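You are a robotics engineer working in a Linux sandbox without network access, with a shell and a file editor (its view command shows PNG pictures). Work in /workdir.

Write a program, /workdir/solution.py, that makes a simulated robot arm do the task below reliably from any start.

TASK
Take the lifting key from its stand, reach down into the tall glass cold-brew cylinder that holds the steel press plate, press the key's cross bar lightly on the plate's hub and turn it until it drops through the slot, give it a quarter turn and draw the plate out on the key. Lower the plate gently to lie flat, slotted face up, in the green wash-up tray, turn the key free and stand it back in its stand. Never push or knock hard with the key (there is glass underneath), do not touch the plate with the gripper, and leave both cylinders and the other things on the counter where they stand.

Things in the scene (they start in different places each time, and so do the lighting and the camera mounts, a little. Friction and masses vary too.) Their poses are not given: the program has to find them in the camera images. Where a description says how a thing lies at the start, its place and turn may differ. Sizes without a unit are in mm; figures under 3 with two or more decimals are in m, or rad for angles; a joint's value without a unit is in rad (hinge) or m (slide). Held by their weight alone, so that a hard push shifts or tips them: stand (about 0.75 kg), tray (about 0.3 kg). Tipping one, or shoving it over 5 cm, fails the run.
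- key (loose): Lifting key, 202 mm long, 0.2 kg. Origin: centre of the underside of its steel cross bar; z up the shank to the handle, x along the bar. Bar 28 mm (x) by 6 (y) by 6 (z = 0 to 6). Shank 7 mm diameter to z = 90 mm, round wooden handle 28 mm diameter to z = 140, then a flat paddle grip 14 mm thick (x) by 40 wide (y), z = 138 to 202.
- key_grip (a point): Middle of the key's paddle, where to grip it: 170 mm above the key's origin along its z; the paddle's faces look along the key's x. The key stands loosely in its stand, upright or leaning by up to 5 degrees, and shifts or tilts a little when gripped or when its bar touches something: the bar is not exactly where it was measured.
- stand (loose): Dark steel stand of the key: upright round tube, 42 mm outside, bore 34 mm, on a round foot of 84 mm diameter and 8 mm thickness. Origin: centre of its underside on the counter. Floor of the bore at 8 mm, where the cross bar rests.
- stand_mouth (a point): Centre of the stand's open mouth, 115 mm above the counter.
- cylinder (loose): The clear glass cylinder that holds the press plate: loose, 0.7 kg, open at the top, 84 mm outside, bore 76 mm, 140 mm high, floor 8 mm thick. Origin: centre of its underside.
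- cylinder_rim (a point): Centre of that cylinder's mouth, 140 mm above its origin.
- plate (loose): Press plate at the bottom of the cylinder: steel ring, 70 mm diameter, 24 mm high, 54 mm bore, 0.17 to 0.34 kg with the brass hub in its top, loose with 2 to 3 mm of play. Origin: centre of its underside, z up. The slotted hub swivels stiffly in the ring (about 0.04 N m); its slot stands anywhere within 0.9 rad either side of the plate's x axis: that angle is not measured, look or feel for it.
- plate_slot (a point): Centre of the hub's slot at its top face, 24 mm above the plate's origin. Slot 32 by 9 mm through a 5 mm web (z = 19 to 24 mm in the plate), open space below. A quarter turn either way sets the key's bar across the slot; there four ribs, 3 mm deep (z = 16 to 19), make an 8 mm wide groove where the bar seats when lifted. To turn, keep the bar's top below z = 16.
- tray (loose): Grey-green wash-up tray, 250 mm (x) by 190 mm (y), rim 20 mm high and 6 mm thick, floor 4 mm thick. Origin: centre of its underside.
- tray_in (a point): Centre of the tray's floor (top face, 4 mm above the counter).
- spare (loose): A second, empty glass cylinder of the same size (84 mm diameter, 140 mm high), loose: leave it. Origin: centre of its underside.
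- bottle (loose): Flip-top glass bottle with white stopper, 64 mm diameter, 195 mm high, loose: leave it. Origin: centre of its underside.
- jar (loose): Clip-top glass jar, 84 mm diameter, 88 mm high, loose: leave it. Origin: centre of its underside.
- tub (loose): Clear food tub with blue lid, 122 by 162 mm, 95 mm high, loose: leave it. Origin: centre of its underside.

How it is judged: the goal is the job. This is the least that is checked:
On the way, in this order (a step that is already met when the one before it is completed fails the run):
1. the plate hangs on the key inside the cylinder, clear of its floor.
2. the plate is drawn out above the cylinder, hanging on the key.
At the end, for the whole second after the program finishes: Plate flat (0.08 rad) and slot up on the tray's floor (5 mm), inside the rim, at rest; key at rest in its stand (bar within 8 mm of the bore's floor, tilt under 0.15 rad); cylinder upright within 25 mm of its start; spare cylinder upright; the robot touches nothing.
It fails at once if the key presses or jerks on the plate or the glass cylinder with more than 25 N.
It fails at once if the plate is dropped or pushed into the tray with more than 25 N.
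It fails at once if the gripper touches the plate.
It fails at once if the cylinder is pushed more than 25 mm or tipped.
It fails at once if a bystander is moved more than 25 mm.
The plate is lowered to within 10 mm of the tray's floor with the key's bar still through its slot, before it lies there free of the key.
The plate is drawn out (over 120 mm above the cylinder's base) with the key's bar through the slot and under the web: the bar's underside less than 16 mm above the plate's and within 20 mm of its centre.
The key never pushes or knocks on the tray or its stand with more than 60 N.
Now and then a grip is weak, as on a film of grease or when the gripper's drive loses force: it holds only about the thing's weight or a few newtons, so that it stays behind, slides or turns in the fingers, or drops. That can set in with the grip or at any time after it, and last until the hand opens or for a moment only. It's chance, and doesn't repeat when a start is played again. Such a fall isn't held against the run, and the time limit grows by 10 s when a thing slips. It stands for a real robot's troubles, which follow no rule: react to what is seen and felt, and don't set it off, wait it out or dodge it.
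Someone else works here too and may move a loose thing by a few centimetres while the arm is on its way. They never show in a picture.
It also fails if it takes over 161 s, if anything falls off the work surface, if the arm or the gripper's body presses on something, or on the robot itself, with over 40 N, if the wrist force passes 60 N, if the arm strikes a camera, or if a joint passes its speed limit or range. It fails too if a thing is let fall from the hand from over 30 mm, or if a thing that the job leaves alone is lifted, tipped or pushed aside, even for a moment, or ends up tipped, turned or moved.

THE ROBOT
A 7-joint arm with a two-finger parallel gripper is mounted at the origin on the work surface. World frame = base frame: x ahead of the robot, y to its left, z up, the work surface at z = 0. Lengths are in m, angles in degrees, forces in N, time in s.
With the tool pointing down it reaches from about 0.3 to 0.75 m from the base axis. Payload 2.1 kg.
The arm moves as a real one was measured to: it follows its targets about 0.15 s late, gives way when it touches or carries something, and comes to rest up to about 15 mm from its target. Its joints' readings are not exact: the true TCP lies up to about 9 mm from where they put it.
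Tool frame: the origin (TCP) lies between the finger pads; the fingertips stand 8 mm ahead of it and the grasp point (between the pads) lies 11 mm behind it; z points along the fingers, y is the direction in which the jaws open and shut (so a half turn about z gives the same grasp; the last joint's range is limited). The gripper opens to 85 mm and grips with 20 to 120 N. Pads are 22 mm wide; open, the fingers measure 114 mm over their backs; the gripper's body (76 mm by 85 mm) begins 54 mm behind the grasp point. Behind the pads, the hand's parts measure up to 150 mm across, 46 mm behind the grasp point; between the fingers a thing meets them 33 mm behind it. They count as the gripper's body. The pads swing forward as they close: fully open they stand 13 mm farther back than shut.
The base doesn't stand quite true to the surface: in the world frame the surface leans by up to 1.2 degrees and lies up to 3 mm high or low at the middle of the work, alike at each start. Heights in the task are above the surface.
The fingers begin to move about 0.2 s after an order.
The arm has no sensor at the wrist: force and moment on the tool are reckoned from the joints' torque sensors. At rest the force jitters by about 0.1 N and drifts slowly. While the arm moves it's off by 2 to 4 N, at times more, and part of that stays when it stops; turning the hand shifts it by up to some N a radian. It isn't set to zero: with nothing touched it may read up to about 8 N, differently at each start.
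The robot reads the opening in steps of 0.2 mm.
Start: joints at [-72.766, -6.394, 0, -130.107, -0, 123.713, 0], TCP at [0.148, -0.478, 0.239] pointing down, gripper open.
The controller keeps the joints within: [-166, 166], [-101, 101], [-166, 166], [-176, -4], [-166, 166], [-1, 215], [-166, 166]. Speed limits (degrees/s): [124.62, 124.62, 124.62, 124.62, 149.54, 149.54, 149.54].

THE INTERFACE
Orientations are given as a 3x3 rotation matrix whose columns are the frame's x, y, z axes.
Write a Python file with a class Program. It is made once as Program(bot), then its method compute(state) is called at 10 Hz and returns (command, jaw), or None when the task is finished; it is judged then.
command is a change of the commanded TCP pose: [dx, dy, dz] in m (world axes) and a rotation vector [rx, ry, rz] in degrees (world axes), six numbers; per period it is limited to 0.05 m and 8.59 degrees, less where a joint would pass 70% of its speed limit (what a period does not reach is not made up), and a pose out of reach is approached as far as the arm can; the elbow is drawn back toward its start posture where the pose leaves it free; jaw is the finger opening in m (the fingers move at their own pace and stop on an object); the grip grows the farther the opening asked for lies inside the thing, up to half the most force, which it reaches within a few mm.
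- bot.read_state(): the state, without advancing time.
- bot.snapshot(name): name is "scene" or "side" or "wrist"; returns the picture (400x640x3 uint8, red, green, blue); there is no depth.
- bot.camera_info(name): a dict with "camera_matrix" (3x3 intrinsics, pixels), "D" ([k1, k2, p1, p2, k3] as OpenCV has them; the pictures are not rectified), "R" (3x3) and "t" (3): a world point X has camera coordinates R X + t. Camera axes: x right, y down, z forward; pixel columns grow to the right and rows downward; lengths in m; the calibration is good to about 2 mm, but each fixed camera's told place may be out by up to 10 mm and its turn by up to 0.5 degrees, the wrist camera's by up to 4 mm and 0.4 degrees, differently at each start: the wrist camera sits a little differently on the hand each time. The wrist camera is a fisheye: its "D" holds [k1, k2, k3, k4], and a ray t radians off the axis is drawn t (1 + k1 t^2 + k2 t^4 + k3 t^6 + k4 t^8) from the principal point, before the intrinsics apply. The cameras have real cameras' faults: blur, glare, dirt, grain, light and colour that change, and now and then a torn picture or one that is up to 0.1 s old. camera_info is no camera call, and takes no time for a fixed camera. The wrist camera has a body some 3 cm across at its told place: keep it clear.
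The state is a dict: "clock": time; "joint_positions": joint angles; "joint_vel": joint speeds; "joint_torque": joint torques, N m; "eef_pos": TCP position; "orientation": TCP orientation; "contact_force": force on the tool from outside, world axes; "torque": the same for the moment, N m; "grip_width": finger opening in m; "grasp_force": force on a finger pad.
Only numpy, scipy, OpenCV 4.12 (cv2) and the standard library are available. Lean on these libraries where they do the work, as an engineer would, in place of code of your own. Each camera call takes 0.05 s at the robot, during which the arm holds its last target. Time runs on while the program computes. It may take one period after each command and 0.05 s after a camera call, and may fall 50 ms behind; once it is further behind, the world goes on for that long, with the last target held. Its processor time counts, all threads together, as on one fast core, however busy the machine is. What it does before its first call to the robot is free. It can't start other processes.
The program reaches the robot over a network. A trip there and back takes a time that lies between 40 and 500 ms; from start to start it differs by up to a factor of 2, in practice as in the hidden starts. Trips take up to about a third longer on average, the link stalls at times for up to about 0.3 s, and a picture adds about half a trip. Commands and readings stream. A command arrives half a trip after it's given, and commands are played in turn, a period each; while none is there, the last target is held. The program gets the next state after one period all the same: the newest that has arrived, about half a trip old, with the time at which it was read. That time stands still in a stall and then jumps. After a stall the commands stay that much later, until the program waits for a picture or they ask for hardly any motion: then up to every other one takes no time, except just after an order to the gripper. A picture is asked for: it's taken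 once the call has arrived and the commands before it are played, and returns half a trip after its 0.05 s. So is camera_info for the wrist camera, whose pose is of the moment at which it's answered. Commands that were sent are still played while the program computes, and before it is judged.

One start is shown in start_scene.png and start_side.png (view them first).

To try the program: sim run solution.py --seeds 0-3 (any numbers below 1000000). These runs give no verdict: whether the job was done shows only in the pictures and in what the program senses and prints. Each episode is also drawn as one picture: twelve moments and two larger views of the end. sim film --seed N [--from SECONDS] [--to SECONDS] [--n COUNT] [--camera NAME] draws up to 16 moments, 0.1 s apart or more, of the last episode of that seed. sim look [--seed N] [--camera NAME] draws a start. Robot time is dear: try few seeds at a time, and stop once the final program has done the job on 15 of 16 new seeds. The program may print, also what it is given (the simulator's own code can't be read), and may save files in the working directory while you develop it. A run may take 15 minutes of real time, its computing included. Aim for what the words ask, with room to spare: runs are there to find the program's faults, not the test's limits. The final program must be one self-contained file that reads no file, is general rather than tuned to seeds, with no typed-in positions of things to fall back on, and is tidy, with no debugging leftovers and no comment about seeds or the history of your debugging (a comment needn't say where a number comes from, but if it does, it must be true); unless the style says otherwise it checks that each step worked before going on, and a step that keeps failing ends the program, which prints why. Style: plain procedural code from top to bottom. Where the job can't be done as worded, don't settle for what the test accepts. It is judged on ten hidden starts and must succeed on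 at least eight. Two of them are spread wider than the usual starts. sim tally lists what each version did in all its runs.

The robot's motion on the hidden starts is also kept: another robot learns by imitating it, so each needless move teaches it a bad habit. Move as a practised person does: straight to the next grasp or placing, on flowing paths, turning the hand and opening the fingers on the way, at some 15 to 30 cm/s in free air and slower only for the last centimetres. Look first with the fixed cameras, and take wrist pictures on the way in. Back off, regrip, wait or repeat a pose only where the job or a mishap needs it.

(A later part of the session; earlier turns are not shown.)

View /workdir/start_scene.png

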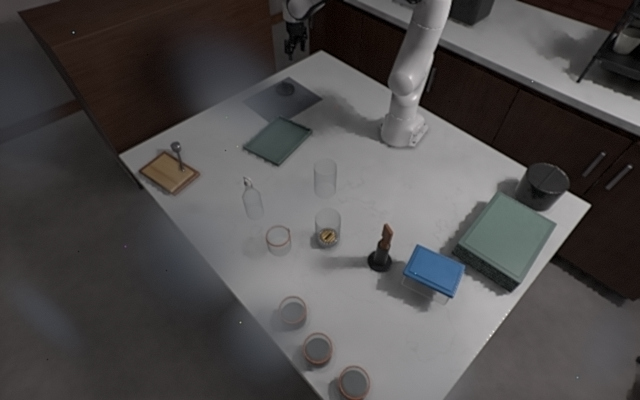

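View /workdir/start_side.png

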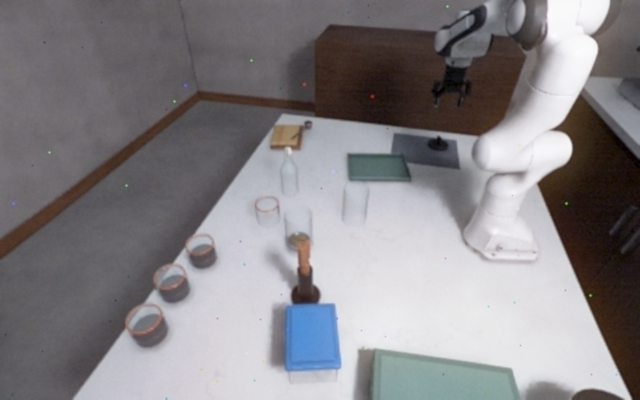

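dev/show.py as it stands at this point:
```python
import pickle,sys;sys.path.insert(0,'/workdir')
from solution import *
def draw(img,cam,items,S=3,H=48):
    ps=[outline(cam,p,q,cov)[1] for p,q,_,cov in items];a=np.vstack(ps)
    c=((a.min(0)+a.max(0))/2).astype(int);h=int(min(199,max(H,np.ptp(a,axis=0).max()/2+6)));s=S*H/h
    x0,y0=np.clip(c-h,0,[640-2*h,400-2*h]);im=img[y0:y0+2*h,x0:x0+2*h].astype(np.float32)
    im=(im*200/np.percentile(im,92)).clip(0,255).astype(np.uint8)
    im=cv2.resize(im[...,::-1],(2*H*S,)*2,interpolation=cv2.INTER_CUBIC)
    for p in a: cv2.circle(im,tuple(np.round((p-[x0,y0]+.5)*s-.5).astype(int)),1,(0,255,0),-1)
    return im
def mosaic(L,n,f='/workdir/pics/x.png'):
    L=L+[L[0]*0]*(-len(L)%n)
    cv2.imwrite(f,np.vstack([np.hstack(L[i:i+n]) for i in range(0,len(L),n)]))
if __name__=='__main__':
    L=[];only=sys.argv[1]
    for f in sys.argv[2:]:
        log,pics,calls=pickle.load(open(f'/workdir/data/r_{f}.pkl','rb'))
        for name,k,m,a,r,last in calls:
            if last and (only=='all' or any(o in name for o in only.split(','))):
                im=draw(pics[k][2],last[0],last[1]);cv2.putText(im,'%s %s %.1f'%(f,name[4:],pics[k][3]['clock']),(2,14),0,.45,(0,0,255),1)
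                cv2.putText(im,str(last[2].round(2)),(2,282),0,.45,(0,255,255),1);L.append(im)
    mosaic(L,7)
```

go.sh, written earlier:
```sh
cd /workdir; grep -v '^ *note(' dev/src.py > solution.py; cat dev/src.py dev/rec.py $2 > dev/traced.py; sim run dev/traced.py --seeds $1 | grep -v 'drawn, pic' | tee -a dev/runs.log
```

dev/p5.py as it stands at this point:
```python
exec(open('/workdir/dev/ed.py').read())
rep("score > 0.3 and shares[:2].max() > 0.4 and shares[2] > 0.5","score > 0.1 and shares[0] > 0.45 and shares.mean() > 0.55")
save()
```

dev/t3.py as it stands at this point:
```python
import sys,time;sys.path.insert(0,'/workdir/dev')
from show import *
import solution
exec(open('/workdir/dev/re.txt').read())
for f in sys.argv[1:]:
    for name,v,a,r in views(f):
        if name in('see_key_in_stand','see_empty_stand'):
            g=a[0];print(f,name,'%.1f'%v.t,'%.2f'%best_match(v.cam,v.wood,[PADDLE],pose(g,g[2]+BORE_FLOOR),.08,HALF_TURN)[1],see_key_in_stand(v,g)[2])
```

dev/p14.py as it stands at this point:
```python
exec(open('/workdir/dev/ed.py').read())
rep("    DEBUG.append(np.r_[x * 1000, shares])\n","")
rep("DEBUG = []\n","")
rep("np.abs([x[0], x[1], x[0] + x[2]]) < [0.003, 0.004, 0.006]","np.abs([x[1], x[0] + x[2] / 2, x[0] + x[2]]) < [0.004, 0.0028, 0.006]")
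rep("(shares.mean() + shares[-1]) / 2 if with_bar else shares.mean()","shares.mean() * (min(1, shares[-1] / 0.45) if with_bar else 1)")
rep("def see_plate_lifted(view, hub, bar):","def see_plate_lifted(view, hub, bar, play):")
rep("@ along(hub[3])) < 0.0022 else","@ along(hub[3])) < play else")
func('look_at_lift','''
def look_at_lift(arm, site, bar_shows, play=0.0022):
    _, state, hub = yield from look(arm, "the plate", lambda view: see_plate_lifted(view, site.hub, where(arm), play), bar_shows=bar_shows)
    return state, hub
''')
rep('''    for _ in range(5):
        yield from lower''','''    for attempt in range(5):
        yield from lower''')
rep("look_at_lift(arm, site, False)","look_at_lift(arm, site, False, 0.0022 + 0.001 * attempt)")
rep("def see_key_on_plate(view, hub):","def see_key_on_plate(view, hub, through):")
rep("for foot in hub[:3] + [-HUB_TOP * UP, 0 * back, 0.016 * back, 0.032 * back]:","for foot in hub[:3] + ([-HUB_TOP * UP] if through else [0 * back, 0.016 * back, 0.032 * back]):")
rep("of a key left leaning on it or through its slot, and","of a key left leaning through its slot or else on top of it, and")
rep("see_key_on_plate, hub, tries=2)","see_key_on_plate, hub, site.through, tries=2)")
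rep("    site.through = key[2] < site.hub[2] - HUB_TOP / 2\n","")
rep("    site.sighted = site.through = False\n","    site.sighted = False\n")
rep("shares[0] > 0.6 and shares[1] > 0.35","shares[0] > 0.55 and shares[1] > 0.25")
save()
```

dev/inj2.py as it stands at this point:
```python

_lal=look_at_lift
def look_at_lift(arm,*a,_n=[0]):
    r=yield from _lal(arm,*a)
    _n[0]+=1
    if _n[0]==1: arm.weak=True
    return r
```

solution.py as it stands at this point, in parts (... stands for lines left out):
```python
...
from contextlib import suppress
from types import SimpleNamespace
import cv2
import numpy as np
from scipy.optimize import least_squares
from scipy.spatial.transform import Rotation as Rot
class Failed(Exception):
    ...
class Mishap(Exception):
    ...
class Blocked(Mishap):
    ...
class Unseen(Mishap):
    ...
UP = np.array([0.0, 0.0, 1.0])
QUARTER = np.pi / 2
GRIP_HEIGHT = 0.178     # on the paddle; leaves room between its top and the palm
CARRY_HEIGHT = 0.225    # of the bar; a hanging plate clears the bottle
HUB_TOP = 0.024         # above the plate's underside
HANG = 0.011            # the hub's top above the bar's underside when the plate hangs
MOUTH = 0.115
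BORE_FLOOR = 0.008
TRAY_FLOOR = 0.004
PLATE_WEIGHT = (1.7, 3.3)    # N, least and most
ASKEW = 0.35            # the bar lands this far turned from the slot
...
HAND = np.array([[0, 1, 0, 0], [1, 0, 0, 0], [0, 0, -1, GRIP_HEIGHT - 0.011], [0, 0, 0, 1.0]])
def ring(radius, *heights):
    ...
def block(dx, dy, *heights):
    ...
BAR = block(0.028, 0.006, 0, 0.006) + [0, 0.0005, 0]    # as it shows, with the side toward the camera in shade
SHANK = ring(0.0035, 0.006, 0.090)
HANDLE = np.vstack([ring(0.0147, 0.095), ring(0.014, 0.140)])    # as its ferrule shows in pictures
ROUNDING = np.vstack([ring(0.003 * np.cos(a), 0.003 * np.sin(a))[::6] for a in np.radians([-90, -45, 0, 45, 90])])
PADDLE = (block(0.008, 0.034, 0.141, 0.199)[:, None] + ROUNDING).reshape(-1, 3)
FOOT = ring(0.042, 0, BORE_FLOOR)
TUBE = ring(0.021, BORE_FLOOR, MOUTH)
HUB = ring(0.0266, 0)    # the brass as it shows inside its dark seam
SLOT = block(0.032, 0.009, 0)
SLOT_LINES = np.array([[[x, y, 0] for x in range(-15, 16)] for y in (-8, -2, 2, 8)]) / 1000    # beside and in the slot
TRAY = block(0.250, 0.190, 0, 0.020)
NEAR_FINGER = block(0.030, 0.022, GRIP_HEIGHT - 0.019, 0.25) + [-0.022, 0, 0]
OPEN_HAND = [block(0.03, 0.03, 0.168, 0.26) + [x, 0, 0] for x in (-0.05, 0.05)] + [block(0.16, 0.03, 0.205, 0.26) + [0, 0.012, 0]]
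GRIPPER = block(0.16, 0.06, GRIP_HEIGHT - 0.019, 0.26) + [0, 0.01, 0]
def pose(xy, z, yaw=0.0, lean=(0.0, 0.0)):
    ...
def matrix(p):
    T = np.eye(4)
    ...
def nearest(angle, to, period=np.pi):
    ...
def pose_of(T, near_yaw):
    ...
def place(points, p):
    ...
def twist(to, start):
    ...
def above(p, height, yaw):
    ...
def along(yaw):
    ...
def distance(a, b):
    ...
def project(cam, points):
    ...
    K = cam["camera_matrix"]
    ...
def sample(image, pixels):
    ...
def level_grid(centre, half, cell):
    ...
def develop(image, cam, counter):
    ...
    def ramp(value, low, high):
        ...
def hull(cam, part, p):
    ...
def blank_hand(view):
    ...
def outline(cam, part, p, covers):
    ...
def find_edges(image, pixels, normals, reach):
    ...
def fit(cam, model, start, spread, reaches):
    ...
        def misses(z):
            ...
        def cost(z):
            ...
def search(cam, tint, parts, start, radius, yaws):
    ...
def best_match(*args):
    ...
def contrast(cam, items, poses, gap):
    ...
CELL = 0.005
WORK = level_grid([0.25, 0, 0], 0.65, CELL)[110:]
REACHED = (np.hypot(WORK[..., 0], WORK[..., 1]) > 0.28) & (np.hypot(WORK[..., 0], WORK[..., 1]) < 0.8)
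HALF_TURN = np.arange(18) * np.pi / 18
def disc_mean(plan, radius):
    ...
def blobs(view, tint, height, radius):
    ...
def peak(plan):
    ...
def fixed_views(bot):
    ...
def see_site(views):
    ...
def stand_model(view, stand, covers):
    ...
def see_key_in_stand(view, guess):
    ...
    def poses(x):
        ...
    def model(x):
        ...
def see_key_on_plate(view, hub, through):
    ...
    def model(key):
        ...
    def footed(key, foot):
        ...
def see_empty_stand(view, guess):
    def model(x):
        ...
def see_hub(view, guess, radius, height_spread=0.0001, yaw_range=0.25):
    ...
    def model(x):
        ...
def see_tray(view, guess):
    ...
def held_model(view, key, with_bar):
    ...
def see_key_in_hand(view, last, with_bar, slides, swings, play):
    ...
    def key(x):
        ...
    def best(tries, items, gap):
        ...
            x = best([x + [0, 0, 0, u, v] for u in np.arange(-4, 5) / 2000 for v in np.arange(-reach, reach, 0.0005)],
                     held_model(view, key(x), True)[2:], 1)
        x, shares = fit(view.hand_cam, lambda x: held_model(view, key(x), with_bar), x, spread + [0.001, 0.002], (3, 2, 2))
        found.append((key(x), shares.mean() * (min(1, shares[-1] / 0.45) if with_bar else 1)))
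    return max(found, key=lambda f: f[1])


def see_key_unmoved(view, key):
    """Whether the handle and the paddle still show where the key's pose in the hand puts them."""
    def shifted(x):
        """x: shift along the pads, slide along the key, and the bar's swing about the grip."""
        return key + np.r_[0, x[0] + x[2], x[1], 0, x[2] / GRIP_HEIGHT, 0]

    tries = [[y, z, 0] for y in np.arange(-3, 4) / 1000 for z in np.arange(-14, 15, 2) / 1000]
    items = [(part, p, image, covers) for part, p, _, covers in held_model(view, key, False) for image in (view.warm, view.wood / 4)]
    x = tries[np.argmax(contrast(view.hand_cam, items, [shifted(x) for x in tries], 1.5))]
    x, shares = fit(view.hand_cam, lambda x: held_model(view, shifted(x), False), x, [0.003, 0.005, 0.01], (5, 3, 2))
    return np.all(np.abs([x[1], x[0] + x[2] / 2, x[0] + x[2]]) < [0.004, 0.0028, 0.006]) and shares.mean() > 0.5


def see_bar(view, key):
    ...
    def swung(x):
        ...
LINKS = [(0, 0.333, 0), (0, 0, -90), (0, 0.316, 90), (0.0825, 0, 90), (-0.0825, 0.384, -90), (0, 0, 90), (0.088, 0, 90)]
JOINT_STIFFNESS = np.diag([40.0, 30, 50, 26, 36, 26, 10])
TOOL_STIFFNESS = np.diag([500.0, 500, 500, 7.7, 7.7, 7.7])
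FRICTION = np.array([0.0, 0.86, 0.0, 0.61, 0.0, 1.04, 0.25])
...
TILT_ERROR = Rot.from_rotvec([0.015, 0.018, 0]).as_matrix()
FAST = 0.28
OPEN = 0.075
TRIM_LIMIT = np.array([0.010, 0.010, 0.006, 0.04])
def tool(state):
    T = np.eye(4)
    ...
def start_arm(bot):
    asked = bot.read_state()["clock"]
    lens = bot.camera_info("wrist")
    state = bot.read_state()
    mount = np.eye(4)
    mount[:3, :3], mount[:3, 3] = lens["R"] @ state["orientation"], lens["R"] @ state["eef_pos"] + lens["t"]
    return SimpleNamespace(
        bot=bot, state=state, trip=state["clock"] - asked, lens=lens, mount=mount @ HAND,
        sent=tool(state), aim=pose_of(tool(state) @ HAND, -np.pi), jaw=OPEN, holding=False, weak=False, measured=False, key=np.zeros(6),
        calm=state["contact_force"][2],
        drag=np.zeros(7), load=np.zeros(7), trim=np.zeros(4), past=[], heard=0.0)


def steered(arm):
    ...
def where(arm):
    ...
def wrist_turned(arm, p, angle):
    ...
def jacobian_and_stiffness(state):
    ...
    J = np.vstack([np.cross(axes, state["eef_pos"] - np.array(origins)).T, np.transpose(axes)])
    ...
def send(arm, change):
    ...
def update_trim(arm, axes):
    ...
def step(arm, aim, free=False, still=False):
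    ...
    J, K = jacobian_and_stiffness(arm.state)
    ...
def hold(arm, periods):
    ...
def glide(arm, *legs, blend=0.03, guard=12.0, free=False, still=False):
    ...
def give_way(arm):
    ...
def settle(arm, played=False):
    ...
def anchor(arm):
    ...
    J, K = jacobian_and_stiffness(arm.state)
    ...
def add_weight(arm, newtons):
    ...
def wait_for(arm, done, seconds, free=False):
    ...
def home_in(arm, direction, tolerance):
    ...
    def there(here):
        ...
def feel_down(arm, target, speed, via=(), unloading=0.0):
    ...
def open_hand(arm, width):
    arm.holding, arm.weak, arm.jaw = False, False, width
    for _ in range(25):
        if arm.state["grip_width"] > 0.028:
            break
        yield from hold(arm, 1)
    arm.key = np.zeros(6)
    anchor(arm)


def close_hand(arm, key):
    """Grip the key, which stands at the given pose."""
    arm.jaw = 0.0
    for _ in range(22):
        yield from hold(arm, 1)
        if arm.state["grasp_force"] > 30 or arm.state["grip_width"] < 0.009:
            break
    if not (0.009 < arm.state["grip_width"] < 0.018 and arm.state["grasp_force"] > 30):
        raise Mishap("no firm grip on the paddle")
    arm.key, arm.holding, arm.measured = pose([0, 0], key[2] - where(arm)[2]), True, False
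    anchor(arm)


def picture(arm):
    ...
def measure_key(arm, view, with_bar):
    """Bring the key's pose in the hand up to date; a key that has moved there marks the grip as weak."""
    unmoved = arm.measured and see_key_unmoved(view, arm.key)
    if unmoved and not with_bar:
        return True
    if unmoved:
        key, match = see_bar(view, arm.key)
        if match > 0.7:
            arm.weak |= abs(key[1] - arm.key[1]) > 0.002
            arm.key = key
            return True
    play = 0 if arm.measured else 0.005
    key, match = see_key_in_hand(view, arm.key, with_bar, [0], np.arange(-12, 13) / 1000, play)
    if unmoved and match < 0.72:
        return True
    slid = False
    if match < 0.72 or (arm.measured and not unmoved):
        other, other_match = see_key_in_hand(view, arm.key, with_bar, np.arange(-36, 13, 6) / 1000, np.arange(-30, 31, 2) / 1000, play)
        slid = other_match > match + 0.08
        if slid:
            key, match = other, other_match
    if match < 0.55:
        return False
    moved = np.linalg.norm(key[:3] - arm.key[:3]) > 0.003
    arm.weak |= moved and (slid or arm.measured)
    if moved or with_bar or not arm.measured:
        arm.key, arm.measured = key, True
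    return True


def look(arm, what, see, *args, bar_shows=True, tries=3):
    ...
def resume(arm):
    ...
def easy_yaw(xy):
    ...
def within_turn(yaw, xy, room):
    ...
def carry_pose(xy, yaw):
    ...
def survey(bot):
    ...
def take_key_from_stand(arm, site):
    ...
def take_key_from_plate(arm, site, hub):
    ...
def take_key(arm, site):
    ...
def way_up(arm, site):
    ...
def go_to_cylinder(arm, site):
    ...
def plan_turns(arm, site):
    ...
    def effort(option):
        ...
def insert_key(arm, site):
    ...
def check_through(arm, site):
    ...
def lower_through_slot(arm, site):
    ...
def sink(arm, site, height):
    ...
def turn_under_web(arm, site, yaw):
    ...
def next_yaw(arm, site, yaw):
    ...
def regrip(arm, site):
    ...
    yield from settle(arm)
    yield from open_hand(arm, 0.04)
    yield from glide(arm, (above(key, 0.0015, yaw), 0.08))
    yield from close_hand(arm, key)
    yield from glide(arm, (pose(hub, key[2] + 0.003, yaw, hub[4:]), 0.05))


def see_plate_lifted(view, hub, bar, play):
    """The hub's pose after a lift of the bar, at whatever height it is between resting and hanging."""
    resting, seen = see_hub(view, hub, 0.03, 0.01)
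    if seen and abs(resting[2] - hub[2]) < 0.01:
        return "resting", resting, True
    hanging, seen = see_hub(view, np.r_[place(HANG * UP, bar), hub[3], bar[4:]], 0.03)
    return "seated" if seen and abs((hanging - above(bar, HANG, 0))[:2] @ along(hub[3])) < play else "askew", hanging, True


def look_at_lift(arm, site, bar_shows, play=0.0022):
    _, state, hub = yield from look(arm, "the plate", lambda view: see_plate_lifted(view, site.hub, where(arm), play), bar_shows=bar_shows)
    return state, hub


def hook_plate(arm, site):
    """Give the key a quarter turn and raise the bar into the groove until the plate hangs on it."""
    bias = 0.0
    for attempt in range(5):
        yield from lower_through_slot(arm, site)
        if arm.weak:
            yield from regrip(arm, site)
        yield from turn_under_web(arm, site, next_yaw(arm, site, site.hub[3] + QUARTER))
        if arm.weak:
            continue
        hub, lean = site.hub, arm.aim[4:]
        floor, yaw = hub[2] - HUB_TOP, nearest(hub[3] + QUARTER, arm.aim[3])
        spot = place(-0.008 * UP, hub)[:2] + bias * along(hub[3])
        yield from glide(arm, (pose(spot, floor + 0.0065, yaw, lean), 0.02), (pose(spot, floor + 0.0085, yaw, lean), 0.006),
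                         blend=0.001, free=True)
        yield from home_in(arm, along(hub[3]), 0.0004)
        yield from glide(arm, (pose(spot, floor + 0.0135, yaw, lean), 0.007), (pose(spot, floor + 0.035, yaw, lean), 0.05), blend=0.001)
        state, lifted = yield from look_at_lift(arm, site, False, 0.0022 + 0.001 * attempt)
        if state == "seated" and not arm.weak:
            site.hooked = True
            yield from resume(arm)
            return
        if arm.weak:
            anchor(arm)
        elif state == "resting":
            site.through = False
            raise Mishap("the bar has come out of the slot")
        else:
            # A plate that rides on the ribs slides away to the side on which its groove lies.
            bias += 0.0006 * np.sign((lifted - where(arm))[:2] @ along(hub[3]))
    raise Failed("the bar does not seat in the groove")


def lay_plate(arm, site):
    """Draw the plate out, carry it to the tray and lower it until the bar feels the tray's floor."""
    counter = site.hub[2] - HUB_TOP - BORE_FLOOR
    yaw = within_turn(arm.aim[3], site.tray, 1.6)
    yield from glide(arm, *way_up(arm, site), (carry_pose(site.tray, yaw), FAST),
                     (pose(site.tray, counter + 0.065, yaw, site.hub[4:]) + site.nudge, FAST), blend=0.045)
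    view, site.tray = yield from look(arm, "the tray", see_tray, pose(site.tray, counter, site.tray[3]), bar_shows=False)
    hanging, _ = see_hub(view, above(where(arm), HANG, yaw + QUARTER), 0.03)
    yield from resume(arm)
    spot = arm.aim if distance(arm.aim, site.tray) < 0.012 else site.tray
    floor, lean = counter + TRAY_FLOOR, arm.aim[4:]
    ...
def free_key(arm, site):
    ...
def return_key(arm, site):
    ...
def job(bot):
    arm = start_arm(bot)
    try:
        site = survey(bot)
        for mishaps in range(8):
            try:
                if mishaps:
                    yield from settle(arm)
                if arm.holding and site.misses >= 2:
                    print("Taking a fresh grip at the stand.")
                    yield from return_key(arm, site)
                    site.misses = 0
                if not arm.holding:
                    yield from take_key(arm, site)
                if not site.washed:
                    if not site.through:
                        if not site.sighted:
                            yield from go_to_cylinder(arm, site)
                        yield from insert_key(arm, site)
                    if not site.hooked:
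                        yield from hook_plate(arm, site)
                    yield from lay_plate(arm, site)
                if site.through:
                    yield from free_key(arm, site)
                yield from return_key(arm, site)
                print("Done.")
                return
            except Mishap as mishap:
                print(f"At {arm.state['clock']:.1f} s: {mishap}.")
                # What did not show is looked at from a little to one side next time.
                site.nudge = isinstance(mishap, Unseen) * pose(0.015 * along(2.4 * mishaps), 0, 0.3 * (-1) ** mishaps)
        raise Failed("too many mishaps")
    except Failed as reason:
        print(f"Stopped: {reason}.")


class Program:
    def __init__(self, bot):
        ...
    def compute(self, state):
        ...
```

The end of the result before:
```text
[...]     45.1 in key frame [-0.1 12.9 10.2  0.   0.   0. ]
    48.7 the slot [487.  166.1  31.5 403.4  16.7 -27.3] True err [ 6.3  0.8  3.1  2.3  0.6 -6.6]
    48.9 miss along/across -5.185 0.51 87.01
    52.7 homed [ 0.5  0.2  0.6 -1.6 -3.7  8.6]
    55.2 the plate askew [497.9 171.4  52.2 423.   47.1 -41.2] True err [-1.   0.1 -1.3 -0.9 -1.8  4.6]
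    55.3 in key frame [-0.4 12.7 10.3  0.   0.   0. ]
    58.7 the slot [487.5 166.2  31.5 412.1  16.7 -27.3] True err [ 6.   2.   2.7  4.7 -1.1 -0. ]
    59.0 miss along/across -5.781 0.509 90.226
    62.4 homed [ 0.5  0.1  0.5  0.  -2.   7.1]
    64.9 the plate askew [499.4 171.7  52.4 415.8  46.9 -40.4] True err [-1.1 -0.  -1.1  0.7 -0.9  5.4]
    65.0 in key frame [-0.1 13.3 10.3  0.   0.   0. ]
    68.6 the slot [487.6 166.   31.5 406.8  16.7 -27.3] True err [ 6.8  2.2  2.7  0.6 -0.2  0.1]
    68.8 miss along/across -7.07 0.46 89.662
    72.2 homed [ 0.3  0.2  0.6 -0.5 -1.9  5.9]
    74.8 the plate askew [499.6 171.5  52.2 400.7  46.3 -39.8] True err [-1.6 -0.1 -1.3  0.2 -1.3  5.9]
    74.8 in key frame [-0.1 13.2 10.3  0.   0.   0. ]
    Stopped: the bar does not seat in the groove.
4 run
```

```bash
cd /workdir && cat > dev/t10.py <<'E'
import sys,time;sys.path.insert(0,'/workdir/dev')
from show import *
import solution
exec(open('/workdir/dev/re.txt').read())
np.set_printoptions(precision=1,suppress=True,linewidth=200)
def pad(r,z0=.138,w=.04):
    R=np.vstack([ring(r*np.cos(a),r*np.sin(a))[::6] for a in np.radians([-90,-45,0,45,90])])
    return (block(.014-2*r,w-2*r,z0+r,.202-r)[:,None]+R).reshape(-1,3)
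V=[pad(.003),pad(.002),pad(.001),pad(.003,.136),pad(.003,.140),pad(.004)]
out=[]
for spec in sys.argv[1:]:
    f,tmax=spec.split(',');vs=[(v,a[0]) for name,v,a,r in views(f) if name=='see_key_unmoved' and v.t<float(tmax)]
    for v,k in vs[1:]:
        row=[]
        for P in V:
            solution.PADDLE=P
            e,m=see_key_in_hand(v,k*[1,0,1,0,0,1],False,[0],np.arange(-12,13)/1000,0);row.append([(e-k)[1]*1e3,m])
        out.append((f,v.t,np.array(row)))
pickle.dump(out,open('/tmp/ta_%s.pkl'%sys.argv[1],'wb'))
E
for f in "17337,56 26189,35 26190,30" "17339,32 26194,31 26195,33 12398,65" "405,60 406,60" "408,60 415,55 12401,37"; do OMP_NUM_THREADS=1 python3 dev/t10.py $f & done; wait; python3 - <<'E'
import pickle,glob,numpy as np
np.set_printoptions(precision=2,suppress=True,linewidth=200)
O=sum([pickle.load(open(f,'rb')) for f in glob.glob('/tmp/ta_*')],[])
A=np.array([o[2] for o in O]);print(len(A));print('med',np.median(A,0).T,'\nsd',A.std(0).T)
for o in O: print(o[0],round(o[1]),o[2][:,0])
E
```

```text
51
med [[0.59 0.72 0.65 0.67 0.62 0.77]
 [0.86 0.86 0.85 0.86 0.87 0.86]] 
sd [[1.4  1.46 1.47 1.4  1.4  1.28]
 [0.08 0.08 0.08 0.08 0.08 0.07]]
408 28 [2.79 2.75 2.78 3.05 2.69 2.82]
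408 34 [1.74 1.35 0.97 1.71 1.63 1.87]
408 40 [ 0.63 -0.01 -0.72  0.67  0.5   0.7 ]
408 47 [1.31 1.08 0.78 1.24 1.12 1.26]
408 51 [1.49 1.23 0.99 1.42 1.37 1.61]
408 57 [-0.18 -0.65 -1.21 -0.31 -0.18 -0.09]
415 26 [-1.01 -2.21 -2.94 -1.05 -1.05 -0.41]
415 32 [-0.19  1.61 -2.14 -0.17 -0.26  0.16]
415 36 [ 0.27 -1.32 -1.73  0.36  0.26  0.64]
415 42 [0.57 0.66 0.88 0.65 0.59 1.16]
415 45 [-0.22 -0.13 -0.03 -0.17 -0.19  0.02]
415 50 [ 1.37  1.79  1.77  1.32  1.35 -0.02]
12401 25 [0.57 0.87 0.66 0.58 0.69 0.77]
12401 28 [0.47 1.07 0.89 0.6  0.5  0.17]
12401 32 [0.59 1.09 0.51 0.64 0.66 0.06]
12401 36 [ 0.51  1.08  0.7   0.57  0.62 -0.18]
17339 26 [ 0.68  0.3  -0.06  0.72  0.62  1.06]
17339 31 [ 0.34  0.17 -0.18  0.43  0.2   0.78]
26194 25 [3.49 3.49 3.44 3.28 3.33 3.71]
26194 30 [2.59 2.18 1.85 2.49 2.33 3.18]
26195 28 [-0.88 -0.52  0.65 -0.77 -0.96 -0.46]
26195 32 [-0.74 -1.37 -0.99 -0.7  -1.07 -0.67]
12398 36 [2.1  1.23 1.09 2.15 1.8  2.59]
12398 41 [-0.03 -0.73 -1.35 -0.21  0.1   0.47]
12398 46 [ 0.17 -0.4  -1.13  0.17 -0.03  0.49]
12398 53 [ 0.57 -0.09 -0.37  0.47  0.44  0.94]
12398 56 [0.97 0.46 0.26 0.91 0.84 1.31]
12398 60 [-0.43 -0.84 -1.68 -0.39 -0.41 -0.01]
405 29 [0.7  1.07 1.43 0.77 0.66 0.61]
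405 33 [0.71 1.17 1.36 0.85 0.74 0.66]
405 38 [0.37 0.31 0.77 0.77 0.22 1.15]
405 46 [0.7  0.72 0.57 0.71 0.79 0.64]
405 50 [1.63 1.74 1.97 1.57 1.65 1.85]
405 55 [0.52 0.53 0.65 0.61 0.57 0.91]
406 28 [2.69 2.57 1.76 2.71 2.61 2.74]
406 32 [2.4  2.41 1.83 2.51 2.37 2.21]
406 36 [2.05 1.87 1.12 2.06 2.32 1.88]
406 43 [-4.38 -4.67 -5.19 -4.34 -4.38 -3.99]
406 49 [2.84 2.83 2.42 2.78 2.74 2.86]
406 53 [1.36 1.28 0.79 1.4  1.36 1.61]
17337 24 [-0.21  0.26 -0.07 -0.22 -0.26  0.14]
17337 28 [-0.12  0.08 -0.48 -0.14 -0.15  0.33]
17337 32 [-0.11  0.41 -0.38 -0.12 -0.16 -0.14]
17337 36 [-0.09  0.2  -0.36 -0.08 -0.15  0.16]
17337 41 [ 0.28  0.54 -0.09  0.31  0.26  0.93]
17337 49 [1.03 0.98 0.06 1.03 1.09 0.77]
17337 54 [ 0.34  0.27 -0.55  0.35  0.35  0.17]
26189 28 [4.1  4.63 1.33 4.16 4.18 3.36]
26189 34 [3.77 0.63 1.01 3.89 3.81 2.85]
26190 24 [1.53 1.32 0.22 1.57 1.53 1.  ]
26190 29 [2.4  2.23 1.41 2.4  2.4  1.92]
```

```bash
cd /workdir && cat > dev/p16.py <<'E'
exec(open('/workdir/dev/ed.py').read())
rep("    play = 0 if arm.measured else 0.005\n","    play = 0 if arm.measured or arm.across.any() else 0.005\n")
rep("key=np.zeros(6),\n","key=np.zeros(6), across=np.zeros(6),\n")
rep('''    arm.key = np.zeros(6)
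    anchor(arm)''','''    if arm.measured:
        arm.across = arm.key * [1, 0, 0, 0, 0, 1]    # across the pads, every grip is like the last
    arm.key, arm.measured = np.zeros(6), False
    anchor(arm)''')
rep("    arm.key, arm.holding, arm.measured = pose([0, 0], key[2] - where(arm)[2]), True, False","    arm.key, arm.holding = arm.across + pose([0, 0], key[2] - where(arm)[2]), True")
rep("def see_plate_lifted(view, hub, bar, play):","def see_plate_lifted(view, hub, bar):")
rep('''    return "seated" if seen and abs((hanging - above(bar, HANG, 0))[:2] @ along(hub[3])) < play else "askew", hanging, True''','''    return "hanging" if seen else "askew", hanging, True''')
func('look_at_lift','''
def look_at_lift(arm, site, bar_shows):
    _, state, hub = yield from look(arm, "the plate", lambda view: see_plate_lifted(view, site.hub, where(arm)), bar_shows=bar_shows)
    return state, hub
''')
func('hook_plate','''
def hook_plate(arm, site):
    """Give the key a quarter turn and raise the bar into the groove until the plate hangs on it."""
    bias, stride = 0.0, 0.0
    for _ in range(7):
        yield from lower_through_slot(arm, site)
        if arm.weak:
            yield from regrip(arm, site)
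            bias, stride = 0.0, 0.0
        yield from turn_under_web(arm, site, next_yaw(arm, site, site.hub[3] + QUARTER))
        if arm.weak:
            continue
        hub, lean = site.hub, arm.aim[4:]
        floor, yaw = hub[2] - HUB_TOP, nearest(hub[3] + QUARTER, arm.aim[3])
        slot = along(yaw + QUARTER)
        spot = place(-0.008 * UP, hub)[:2] + bias * slot
        yield from glide(arm, (pose(spot, floor + 0.0065, yaw, lean), 0.02), (pose(spot, floor + 0.0085, yaw, lean), 0.006),
                         blend=0.001, free=True)
        yield from home_in(arm, slot, 0.0004)
        note(arm, "homed", where(arm) - arm.aim, bias * 1000)
        yield from glide(arm, (pose(spot, floor + 0.0135, yaw, lean), 0.007), (pose(spot, floor + 0.035, yaw, lean), 0.05), blend=0.001)
        state, lifted = yield from look_at_lift(arm, site, False)
        off = (lifted - above(where(arm), HANG, 0))[:2] @ slot + bias
        note(arm, "off", off * 1000)
        if arm.weak:
            anchor(arm)
        elif state == "hanging" and abs(off) < 0.0024:
            site.hooked = True
            yield from resume(arm)
            return
        elif state == "resting":
            site.through = False
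            raise Mishap("the bar has come out of the slot")
        else:
            # A plate that rides on the ribs slides away to the side on which its groove lies.
            stride = np.copysign(0.0007 if stride * off < 0 else 0.0012, off)
            bias += stride
    raise Failed("the bar does not seat in the groove")
''')
save()
E
python3 dev/p16.py; bash dev/go.sh 15,17,18,19 dev/inj2.py
```

```text
seed 15: ran (83.03 s, 3.24 s of it while the program computed)
  peaks (forces smoothed over 0.04 s; joint_speed as a share of its limit): {'wrist_N': 6.75, 'joint_speed': 0.47}
  printed:
    /workdir/data/r_32577.pkl
    7.5 the key in its stand [602.5 251.1   4.4   0.   16.9 -33.2] [601.2 248.3  12.4 607.9 -11.  -24.8] True err [-1.9  2.7 -1.8 -5.8 13.9 12. ]
    11.0 grip [ -2.5   1.   -1.4 -16.4  -1.9  -1.6] 0.013 58.327
    14.4 in hand [ 3.9  5.2  0.9  0.  10.7 -0.1] 0.934
    14.4 the hub [480.2  49.4  27.5 575.9  16.9 -33.2] True err [ -6.5   7.8   1.4   5.2 -11.8   0.8]
    19.6 bar [ 0.2  0.2  0.   0.   1.6 -1.3] 0.893
    19.6 the hub [  477.4    44.4    30.2 -2555.8    16.9   -33.2] True err [-0.5 -0.1 -2.3  2.3 -8.9  5.2]
    21.3 feel [ 0.5  3.5  5.4 -7.2 14.3 -0.5] 4.849
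    22.8 dropped True [  -1.5   -0.1    3.1 -109.5   21.     5. ] 0.283 0.001
    26.6 the slot [  478.     45.4    31.1 -2543.9    16.9   -33.2] True err [ 0.8  0.9  0.4 -1.2 23.   4.8]
    26.9 miss along/across 0.284 -0.028 -89.145
    29.0 homed [ 0.2  0.4  0.2  0.5  0.3 -3.5] 0.0
    31.3 the plate hanging [  475.7    45.5    51.9 -2528.3    29.7   -26.1] True err [-2.5 -0.1 -1.2  2.  -1.3 -3. ]
    31.4 off 0.488
    The grip is weak: taking a fresh one.
    36.7 grip [ 1.  -2.2  2.9 -1.6 -2.7  8.8] 0.013 58.303
    39.0 in hand [-0.   2.  -2.1  0.  43.7 -0.6] 0.943
    39.0 the slot [  475.5    49.2    31.1 -2482.3    16.9   -33.2] True err [  0.9   4.6  -0.7  -8.7  41.3 -13.7]
    39.2 miss along/across 3.128 -1.432 -85.971
    43.1 homed [ 0.  -0.6  0.   4.5 -2.3 -1.8] 0.0
    45.3 the plate askew [  488.8    58.6    52.5 -2551.4    57.3   -49.3] True err [  0.8   1.6  -0.6 -13.3  -1.   -2.4]
    45.4 off 15.116
    48.5 the slot [  476.5    48.4    31.1 -2448.2    16.9   -33.2] True err [ 4.7  0.3  2.8  2.3 -4.7 -5.6]
    48.6 miss along/across 3.512 -1.556 -88.182
    51.3 homed [0.1 0.2 1.  0.  0.4 6.1] 1.2
    53.5 the plate hanging [  474.4    48.8    49.6 -2434.5    55.4   -45. ] True err [-1.1  0.9 -3.5  1.8  1.8  7.5]
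    53.6 off -0.687
    57.6 the tray [ 537.8 -231.9   -0.9  195.1    0.     0. ] True err [ -9.7  -8.   -3.3  13.3 -22.6   7.7]
    57.7 hanging [  -3.1   -1.6   11.  1577.9    0.     0. ]
    60.1 feel [ 2.5 -0.6  8.7 -0.3  0.5 -0.9] 8.328
    63.7 the slot [ 536.1 -234.4   26.8  670.1   16.9  -33.2] True err [-0.2 -1.6 -0.3  1.9  0.   7. ]
    63.9 miss along/across -3.384 2.26 177.312
    67.4 homed [ 0.8  0.7  0.3 -7.   9.3 -4.3]
    69.3 bar [ -0.6  -2.5   0.    0.  -16.7   4.2] 1.0
    69.3 the plate resting [ 533.1 -232.5   27.8  666.9   16.9  -33.2] True err [-3.7  5.9  1.1 -7.7 27.7  2. ]
    73.8 bar [ 0.4 -0.5  0.   0.  -3.1 -2.7] 1.0
    73.8 the stand [599.6 247.    5.2   0.   -2.4 -25.9] True err [ -5.9  -6.4  -2.8   4.2 -11.    2. ]
    76.4 mouth True [-0.7 -0.1  1.1 -0.7 -6.9 -4.2] -1.185
    78.6 floor True [ 0.1  0.8  5.8 -6.7 -3.6 -3.3] 0.408
    81.0 the key in its stand [599.2 250.5   4.3   0.  -23.5  -8.1] [607.3 247.2  12.3 385.8 -55.3 -79.7] True err [ 2.2 -0.8  5.4 16.  -3.6 -0.9]
    Done.
seed 17: ran (104.81 s, 4.14 s of it while the program computed)
  peaks (forces smoothed over 0.04 s; joint_speed as a share of its limit): {'wrist_N': 5.84, 'joint_speed': 0.41}
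  printed:
    /workdir/data/r_32581.pkl
    8.0 the key in its stand [528.5 278.5   1.9   0.   15.8 -26.8] [525.9 276.3   9.9  70.    3.6  -8.8] True err [  7.5   6.1  -4.1  -5.3  24.9 -18.1]
    11.5 grip [ -5.6  -1.1   1.9 -11.4 -11.2  17. ] 0.013 58.197
    14.8 in hand [ 1.8  3.5 -1.7  0.   5.8 -4.8] 0.884
    14.8 the hub [491.  160.6  35.5 539.5  15.8 -26.8] True err [ -3.1   2.   -0.2  -4.3 -30.7   3.1]
    17.9 bar [-0.4  0.6  0.   0.   3.8  2.8] 0.893
    17.9 the hub [491.8 159.7  37.3 543.4  15.8 -26.8] True err [-1.3 -1.5 -2.  -1.3 -1.5  7.4]
    20.0 feel [-0.7  0.9  0.2  1.9  1.4  0.7] -1.119
    21.0 feel [ 0.   0.1  3.  -0.3  2.3 -0.6] 3.316
    22.5 dropped True [ -1.8  -0.5   2.4 160.4   1.2   3.4] 2.266 -0.005
    26.7 the slot [490.2 161.9  31.8 491.6  15.8 -26.8] True err [ 2.4  1.7 -1.6 -2.6  1.9  6.7]
    26.8 miss along/across -3.489 1.19 87.151
    30.6 homed [-1.7 -0.7  1.5 -3.4  3.3 -9.6] 0.0
    33.1 the plate hanging [490.3 163.4  48.4 463.4  16.8 -15.4] True err [ 2.2  0.8 -5.4 -2.9  0.6 -2.8]
    33.3 off -1.52
    The grip is weak: taking a fresh one.
    39.5 grip [ 0.9  1.5  3.9 -2.   3.9  8.3] 0.013 58.272
    42.0 in hand [-0.7  0.5 -2.9  0.  46.4 -0.7] 0.72
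    42.0 slid? [ -1.6   6.1 -18.1   0.   62.5  11.4] 0.794
    42.0 the slot [485.5 165.8  31.8 470.4  15.8 -26.8] True err [  0.3   3.8  -1.4  -3.1  28.1 -14.6]
    42.6 miss along/across -4.428 2.306 88.963
    43.8 homed [ 0.6 -1.5 -0.9  3.3  0.7 -2.8] 0.0
    46.2 the plate askew [497.  171.5  53.3 471.9  44.  -44.1] True err [ 1.6 -0.4 -0.5 -0.5  0.2 -2.6]
    46.4 off 11.97
    50.0 the slot [485.7 167.1  31.8 468.2  15.8 -26.8] True err [ 5.8  2.   3.5  1.2  1.  -6.3]
    50.2 miss along/across -5.375 1.897 89.801
    53.6 homed [ 0.8  0.3  0.7 -2.7 -2.2  6.3] 1.2
    56.1 the plate askew [495.5 173.5  52.5 522.2  41.  -43.8] True err [-0.8 -0.5 -1.3  1.  -3.9  3.9]
    56.2 off 13.037
    59.7 the slot [484.7 167.5  31.8 424.1  15.8 -26.8] True err [ 6.7  2.2  2.9  1.2 -2.6 -0.7]
    59.9 miss along/across -7.688 1.502 87.409
    63.5 homed [ 0.5  0.2  0.5 -2.2 -3.5  7.7] 2.4
    66.0 the plate hanging [484.7 169.   51.9 524.3  39.3 -42.3] True err [-2.3 -0.2 -1.9 -1.1 -3.   6. ]
    66.1 off 3.106
    69.7 the slot [480.1 167.2  31.8 445.5  15.8 -26.8] True err [ 3.6  2.1  1.  -1.3 -1.3  1.1]
    69.8 miss along/across -8.495 1.376 91.294
    71.7 homed [ 0.6 -0.7 -0.7  8.6 -0.5  3.5] 3.6
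    74.1 the plate hanging [479.7 167.1  53.5 509.6  40.  -42.5] True err [-0.3 -0.9 -0.3  8.7 -1.   4.9]
    74.4 off 0.654
    79.3 the tray [ 427.6 -272.1   -0.2  227.     0.     0. ] True err [ -7.3  -1.4  -0.2  16.6 -14.3  -3.3]
    79.5 hanging [  -4.    -0.5   11.  1630.     0.     0. ]
    82.1 feel [ 2.3 -1.2  4.7 -1.1 -0.1  6.2] 9.439
    85.8 the slot [ 432.6 -260.6   23.6  498.    15.8  -26.8] True err [-0.1 -0.7 -2.9  2.2  1.8 18.9]
    86.0 miss along/across -0.864 3.455 178.044
    87.7 homed [ 1.4 -0.5  1.9 -3.5 -2.  -6.7]
    89.9 bar [ -1.5  -3.4   0.    0.  -22.6   9.7] 1.0
    89.9 the plate resting [ 429.8 -256.5   32.3  506.2   15.8  -26.8] True err [-2.2  6.5  2.2 -2.7 19.9  2.9]
    95.0 bar [-0.4  0.4  0.   0.   3.   2.3] 0.571
    95.0 in hand [-2.5 -0.8 -2.3  0.  40.9  8.1] 0.798
    95.0 the stand [530.3 279.5   2.5   0.    9.3 -25.6] True err [ -6.6  -1.9  -3.1 -13.3 -14.8  -4.9]
    97.5 mouth True [  0.1  -2.3   1.5   2.6 -13.7  -7. ] -0.199
    100.0 floor True [-0.2  0.3  4.3 -7.1 -7.9 -0.3] 3.125
    102.9 the key in its stand [529.  282.2   1.2   0.   -4.1 -21.8] [531.4 280.1   9.2 479.7 -29.2 -53.8] True err [ 4.7 -0.4  4.2 12.8 -4.6 -4.4]
    Done.
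seed 18: ran (92.44 s, 5.44 s of it while the program computed)
  peaks (forces smoothed over 0.04 s; joint_speed as a share of its limit): {'wrist_N': 5.42, 'joint_speed': 0.41}
  printed:
    /workdir/data/r_32579.pkl
    7.8 the key in its stand [488.5 394.9   2.7   0.  -24.7   4.5] [491.3 395.2  10.7 354.1 -19.8 -19.2] True err [  5.8   5.3  -3.6  -3.   23.2 -11.5]
    10.6 grip [  0.6  -3.1   0.2 -23.3 -19.1  19. ] 0.013 53.474
    14.0 in hand [-0.9  9.5 -0.1  0.  34.8  2.6] 0.731
    14.0 the hub [ 458.4  209.5   33.1 1524.3  -24.7    4.5] True err [-12.7   9.9   2.3  -4.4   0.    1.2]
    17.5 bar [-0.1  0.3  0.   0.   2.   1. ] 0.929
    17.5 the hub [  461.1   208.7    34.8 -1624.3   -24.7     4.5] True err [ 2.2 -1.6 -1.8  4.6 -9.7 -4.1]
    19.4 feel [ 0.6 -0.8  1.9 -2.3  0.2 -1.2] 3.786
    20.8 dropped True [ -1.4   0.9   2.2 159.2   0.1   2.8] -1.102 -0.003
    24.8 the slot [  459.8   204.     32.1 -1587.6   -24.7     4.5] True err [-2.9 -0.9  0.1  0.6 -8.5 13.9]
    25.0 miss along/across 3.619 1.06 92.007
    27.9 homed [ 0.9  0.2  1.   3.   1.1 -3.7] 0.0
    30.3 the plate hanging [  459.1   203.1    52.9 -1603.6   -42.5     5. ] True err [-1.2 -2.2 -1.3  0.4  1.2 -9.3]
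    30.4 off -0.972
    The grip is weak: taking a fresh one.
    36.4 grip [ 1.4  7.1  4.9 -6.2 19.1  3.9] 0.014 54.475
    39.1 in hand [ 0.7 21.3 -5.1  0.  85.9 -6.8] 0.755
    39.1 the slot [  459.8   203.3    32.1 -1591.4   -24.7     4.5] True err [ -2.1 -20.6  -0.2  -3.3 -51.   10.2]
    39.3 miss along/across -19.961 1.617 89.971
    The grip is weak: taking a fresh one.
    44.7 grip [ -1.8   8.4   4.3 -11.8  29.1   6.8] 0.013 58.24
    47.4 in hand [ -0.1  10.4  -3.1   0.  -35.1   1.8] 0.88
    47.4 the slot [  461.5   202.8    32.1 -1606.    -24.7     4.5] True err [  0.9 -10.4   0.1  -3.5  10.4  10. ]
    47.5 miss along/across -9.937 0.43 89.364
    49.5 homed [-0.1 -0.4 -0.   1.7 -1.4  0.8] 0.0
    51.9 the plate resting [  458.7   193.7    42.1 -1787.8   -24.7     4.5] True err [ 0.  -1.5 -1.2 -1.4 -5.8  2.8]
    52.0 off 7.723
    At 52.0 s: the bar has come out of the slot.
    55.3 bar [ -1.1  -2.5   0.    0.  -16.5   7.5] 0.276
    55.3 in hand [  -3.2    3.    -2.2    0.  -108.4   32.6] 0.658
    55.3 the hub [  488.9   190.6    33.2 -1302.8   -24.7     4.5] False err [ 1.9  3.3 -1.5 -6.3  2.4 -6.2]
    56.5 bar [ -1.4  -2.5   0.    0.  -16.6   9. ] 0.414
    56.5 in hand [  -3.3    3.    -2.2    0.  -107.5   33.1] 0.694
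    56.5 the hub [  488.5   190.2    33.1 -1287.3   -24.7     4.5] False err [ 1.8  3.3 -1.5 -5.8  2.3 -6.2]
    57.7 bar [ -1.1  -2.5   0.    0.  -16.4   7.6] 0.379
    57.7 in hand [  -3.1    3.    -2.2    0.  -107.8   32. ] 0.675
    57.7 the hub [  488.8   190.4    33.2 -1302.2   -24.7     4.5] False err [ 1.9  3.3 -1.5 -5.6  2.3 -6.2]
    At 57.7 s: cannot make out the hub.
    60.8 bar [ -1.5  -2.5   0.    0.  -16.4  10.1] 0.379
    60.8 in hand [  -3.     3.6   -2.3    0.  -103.8   30.8] 0.702
    60.8 the hub [  501.    153.7    35.1 -1353.9   -24.7     4.5] False err [ -4.5  -4.9  -4.9   3.2 -11.2  -5.9]
    62.2 bar [ -1.4  -2.5   0.    0.  -16.6   9.3] 0.379
    62.2 in hand [  -2.9    3.5   -2.2    0.  -104.2   30.9] 0.688
    62.2 the hub [  500.8   153.6    35.2 -1356.1   -24.7     4.5] False err [ -4.5  -4.9  -4.9   2.6 -11.2  -5.9]
    63.5 bar [ -1.4  -2.3   0.    0.  -15.4   9.3] 0.448
    63.5 in hand [  -2.9    3.6   -2.3    0.  -104.1   30.8] 0.701
    63.5 the hub [  500.7   153.7    35.5 -1355.9   -24.7     4.5] False err [ -4.5  -4.9  -4.9   2.5 -11.2  -6. ]
    At 63.5 s: cannot make out the hub.
    66.0 bar [ -1.5  -1.8   0.    0.  -11.7   9.7] 0.345
    66.0 in hand [  -3.     3.7   -2.2    0.  -102.6   31. ] 0.696
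    66.0 the hub [  520.1   165.     37.4 -1263.3   -24.7     4.5] False err [-1.6  1.3 -2.8 -3.6 -7.2 -9.6]
    67.4 bar [ -1.4  -1.7   0.    0.  -11.6   9.5] 0.345
    67.4 in hand [  -3.     3.7   -2.2    0.  -103.3   31.4] 0.715
    67.4 the hub [  520.    165.     37.8 -1139.9   -24.7     4.5] False err [-1.6  1.3 -2.8 -3.1 -7.2 -9.6]
    68.6 bar [ -1.5  -1.7   0.    0.  -11.6  10.3] 0.414
    68.6 in hand [  -3.     3.7   -2.2    0.  -102.7   31.2] 0.686
    68.6 the hub [  519.9   164.9    37.6 -1139.6   -24.7     4.5] False err [-1.6  1.3 -2.8 -2.9 -7.2 -9.6]
    At 68.6 s: cannot make out the hub.
    71.6 bar [ -1.4  -2.    0.    0.  -13.2   9.1] 0.345
    71.6 in hand [  -2.9    3.6   -2.2    0.  -104.1   30.5] 0.702
    71.6 the hub [  469.    327.4    34.8 -1468.9   -24.7     4.5] False err [  3.3   2.9  -3.7  -0.3   5.  -13.9]
    72.8 bar [ -1.4  -2.    0.    0.  -13.5   9.3] 0.345
    72.8 in hand [  -3.     3.7   -2.2    0.  -101.8   30.9] 0.687
    72.8 the hub [  469.    327.4    34.6 -1418.6   -24.7     4.5] False err [  3.3   3.   -3.7  -0.5   4.9 -14. ]
    74.1 bar [ -1.4  -2.1   0.    0.  -13.8   9.2] 0.345
    74.1 in hand [  -2.9    3.6   -2.2    0.  -103.3   30.6] 0.706
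    74.1 the hub [  468.8   327.3    34.9 -1424.4   -24.7     4.5] False err [  3.3   2.9  -3.7  -0.5   4.8 -14.1]
    At 74.1 s: cannot make out the hub.
    77.0 bar [ -1.3  -1.8   0.    0.  -11.7   8.7] 0.345
    77.0 in hand [  -3.     3.9   -2.2    0.  -100.5   30.9] 0.703
    77.0 the hub [  499.9   177.2    36.1 -1270.6   -24.7     4.5] False err [-5.2 -0.5 -2.3 -0.5  4.  -3.5]
    78.3 bar [ -1.6  -1.7   0.    0.  -11.1  10.4] 0.379
    78.3 in hand [  -2.9    3.8   -2.2    0.  -102.8   30.8] 0.697
    78.3 the hub [  500.3   176.5    36.8 -1189.8   -24.7     4.5] False err [-4.8 -1.1 -2.2  0.2  2.9 -4.3]
    79.5 bar [ -1.7  -1.8   0.    0.  -12.1  11.6] 0.379
    79.5 in hand [  -3.     3.9   -2.2    0.  -101.3   31.4] 0.692
    79.5 the hub [  501.1   175.9    37.5 -1102.6   -24.7     4.5] False err [-4.5 -1.7 -2.2  0.7  1.1 -5.5]
    At 79.5 s: cannot make out the hub.
    82.1 bar [ -1.5  -2.5   0.    0.  -16.6   9.9] 0.414
    82.1 in hand [  -3.     3.6   -2.2    0.  -103.4   31.6] 0.696
    82.1 the hub [  526.1   156.3    35.7 -1293.1   -24.7     4.5] False err [  2.7  -1.1  -3.6   1.6  -9.2 -10.7]
    83.3 bar [ -1.5  -2.5   0.    0.  -16.7   9.7] 0.414
    83.3 in hand [  -3.     3.6   -2.2    0.  -104.3   31.9] 0.697
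    83.3 the hub [  526.6   156.1    34.7 -3163.3   -24.7     4.5] False err [  2.7  -1.2  -3.6   1.2  -9.4 -10.8]
    84.5 bar [ -1.5  -2.5   0.    0.  -16.5   9.8] 0.414
    84.5 in hand [  -3.     3.5   -2.2    0.  -105.1   32. ] 0.697
    84.5 the hub [  526.    156.1    35.9 -1259.9   -24.7     4.5] False err [  2.8  -1.2  -3.5   1.1  -9.7 -11. ]
    At 84.5 s: cannot make out the hub.
    87.7 bar [ -1.6  -1.8   0.    0.  -11.9  10.9] 0.379
    87.7 in hand [  -3.1    3.4   -2.3    0.  -104.8   31.6] 0.747
    87.7 the hub [  462.1   336.1    26.4 -2663.8   -24.7     4.5] False err [-5.5  3.  -3.9 -9.2 18.5 43. ]
    88.8 in hand [  -3.6    2.2   -2.2    0.  -112.    34.2] 0.524
    88.8 slid? [ -2.5   6.4 -11.5   0.  -96.2  31. ] 0.724
    88.8 the hub [  460.7   336.7    29.  -2786.    -24.7     4.5] False err [ -2.9   1.2 -12.9  -8.8  15.7  35.5]
    90.6 bar [ 0.1  0.2  0.   0.   1.4 -0.5] 0.464
    90.6 in hand [ -2.4   6.6 -11.7   0.  -96.1  30.8] 0.708
    90.6 the hub [  461.5   336.5    28.  -2764.5   -24.7     4.5] False err [ -3.    1.3 -12.9  -8.6  16.2  35.8]
    At 90.6 s: cannot make out the hub.
    Stopped: too many mishaps.
seed 19: ran (98.06 s, 3.37 s of it while the program computed)
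  peaks (forces smoothed over 0.04 s; joint_speed as a share of its limit): {'wrist_N': 9.68, 'joint_speed': 0.41}
  printed:
    /workdir/data/r_32578.pkl
    8.0 the key in its stand [540.9 148.5  -0.4   0.    6.8 -14.6] [540.6 146.8   7.6 195.    2.   -9.4] True err [ 2.2  3.9 -3.4 -7.2 18.8 -5.2]
    11.2 grip [-1.7  0.3  0.5 -5.2 -5.9 12.9] 0.013 58.208
    15.0 in hand [ 2.8  3.2 -0.2  0.  10.9 -5.1] 0.811
    15.0 the hub [376.5 304.   27.5 594.4   6.8 -14.6] True err [ -0.7   3.5   2.  -12.4 -28.6 -15.6]
    17.9 bar [-0.3 -1.4  0.   0.  -9.5  1.8] 0.786
    17.9 the hub [373.6 302.5  28.6 615.1   6.8 -14.6] True err [-3.5  1.4 -1.8 -6.6  8.1 16.5]
    20.0 feel [-0.6  1.6  5.2 -2.7  5.6  0.5] 7.796
    21.8 dropped True [-1.8  0.2  3.3 81.4  3.4  3.9] -0.211 0.001
    26.0 the slot [374.4 303.8  29.2 620.1   6.8 -14.6] True err [ 0.4  0.9 -0.7 -0.   0.5  9.1]
    26.2 miss along/across 0.584 0.295 90.25
    28.1 homed [ 0.6 -0.2  0.3 -1.1  3.  -5.2] 0.0
    30.6 the plate hanging [372.3 302.6  49.3 647.8  16.2   4.3] True err [-2.2 -2.1 -2.   1.9  0.9 -6.7]
    30.7 off 0.602
    The grip is weak: taking a fresh one.
    36.9 grip [ 1.7 -0.9  3.5  1.6 -8.6  4.7] 0.013 58.295
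    39.4 in hand [-0.5  6.3 -3.2  0.  56.3 -1.6] 0.825
    39.4 the slot [374.1 301.7  29.3 614.3   6.8 -14.6] True err [  9.5   1.8  -1.9   7.1   2.1 -42.7]
    39.6 miss along/across -10.175 2.361 89.257
    41.0 homed [ 0.4 -0.3 -1.3  1.4  0.3 -2.3] 0.0
    43.5 the plate askew [384.  311.9  50.2 597.3   6.9 -60.1] True err [ 1.3  0.6 -1.  -1.9 -2.  -2.8]
    43.6 off 13.0
    47.2 the slot [373.5 304.2  29.3 648.9   6.8 -14.6] True err [ 5.2  5.2  3.2 -2.4  6.1 -2.9]
    47.4 miss along/across -6.204 1.377 92.119
    51.0 homed [ 0.3  0.3  0.6  2.  -5.5  7.3] 1.2
    53.5 the plate askew [383.9 313.2  49.4 689.7   7.7 -56.8] True err [-0.2 -1.8 -1.8 -0.  -7.2  3.4]
    53.6 off 15.379
    57.2 the slot [371.5 305.3  29.3 664.2   6.8 -14.6] True err [ 4.   4.7  2.2 -2.2  0.7  1.7]
    57.4 miss along/across -6.904 0.873 91.001
    60.5 homed [ 0.4  0.1  0.6  1.2 -4.1  4.3] 2.4
    62.8 the plate hanging [369.7 303.6  49.4 683.    6.3 -54.1] True err [-0.9 -2.1 -1.8  0.3 -9.4  4.4]
    63.0 off -0.126
    68.6 the tray [ 458.8 -337.6   -2.7  -23.3    0.     0. ] True err [ -5.3   5.3  -0.9 -16.6   7.  -14.1]
    68.7 hanging [  -3.6   -1.7   11.  1549.2    0.     0. ]
    71.3 feel [ 3.1 -1.7  5.9 18.9  4.8  2.7] 14.146
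    75.2 the slot [ 459.  -340.5   22.1  669.     6.8  -14.6] True err [-3.2 -5.1 -1.  -4.2  0.4 10. ]
    75.5 miss along/across 2.702 2.787 182.707
    79.0 homed [  0.9   0.4   0.6   0.6  13.6 -12.1]
    81.2 bar [ -0.8  -2.8   0.    0.  -18.4   5.2] 0.704
    81.2 the plate askew [ 449.6 -336.1   48.2  720.4   49.9  -22.7] True err [-3.6  7.5 -1.   2.2 35.8 -4. ]
    At 83.3 s: the bar has come out of the slot.
    88.6 bar [-0.5 -0.5  0.   0.  -3.3  3.6] 0.667
    88.6 in hand [-1.3  3.6 -3.5  0.  36.9  3.2] 0.935
    88.6 the stand [546.2 147.8  -0.6   0.   10.2 -20.2] True err [-16.6  -1.5  -3.7   6.1  16.    1. ]
    90.9 mouth True [-1.3  0.4  4.3 -6.6  2.3  7.3] -0.919
    93.3 floor True [ 0.5  0.1  6.1 -1.   1.5  7.3] -2.96
    96.2 the key in its stand [546.3 147.9  -1.    0.   -3.3 -11.9] [546.8 149.    7.  255.7  -0.8 -25.4] True err [ 4.4 -1.6  4.  12.1 -6.5 -3.5]
    Done.
4 run
```

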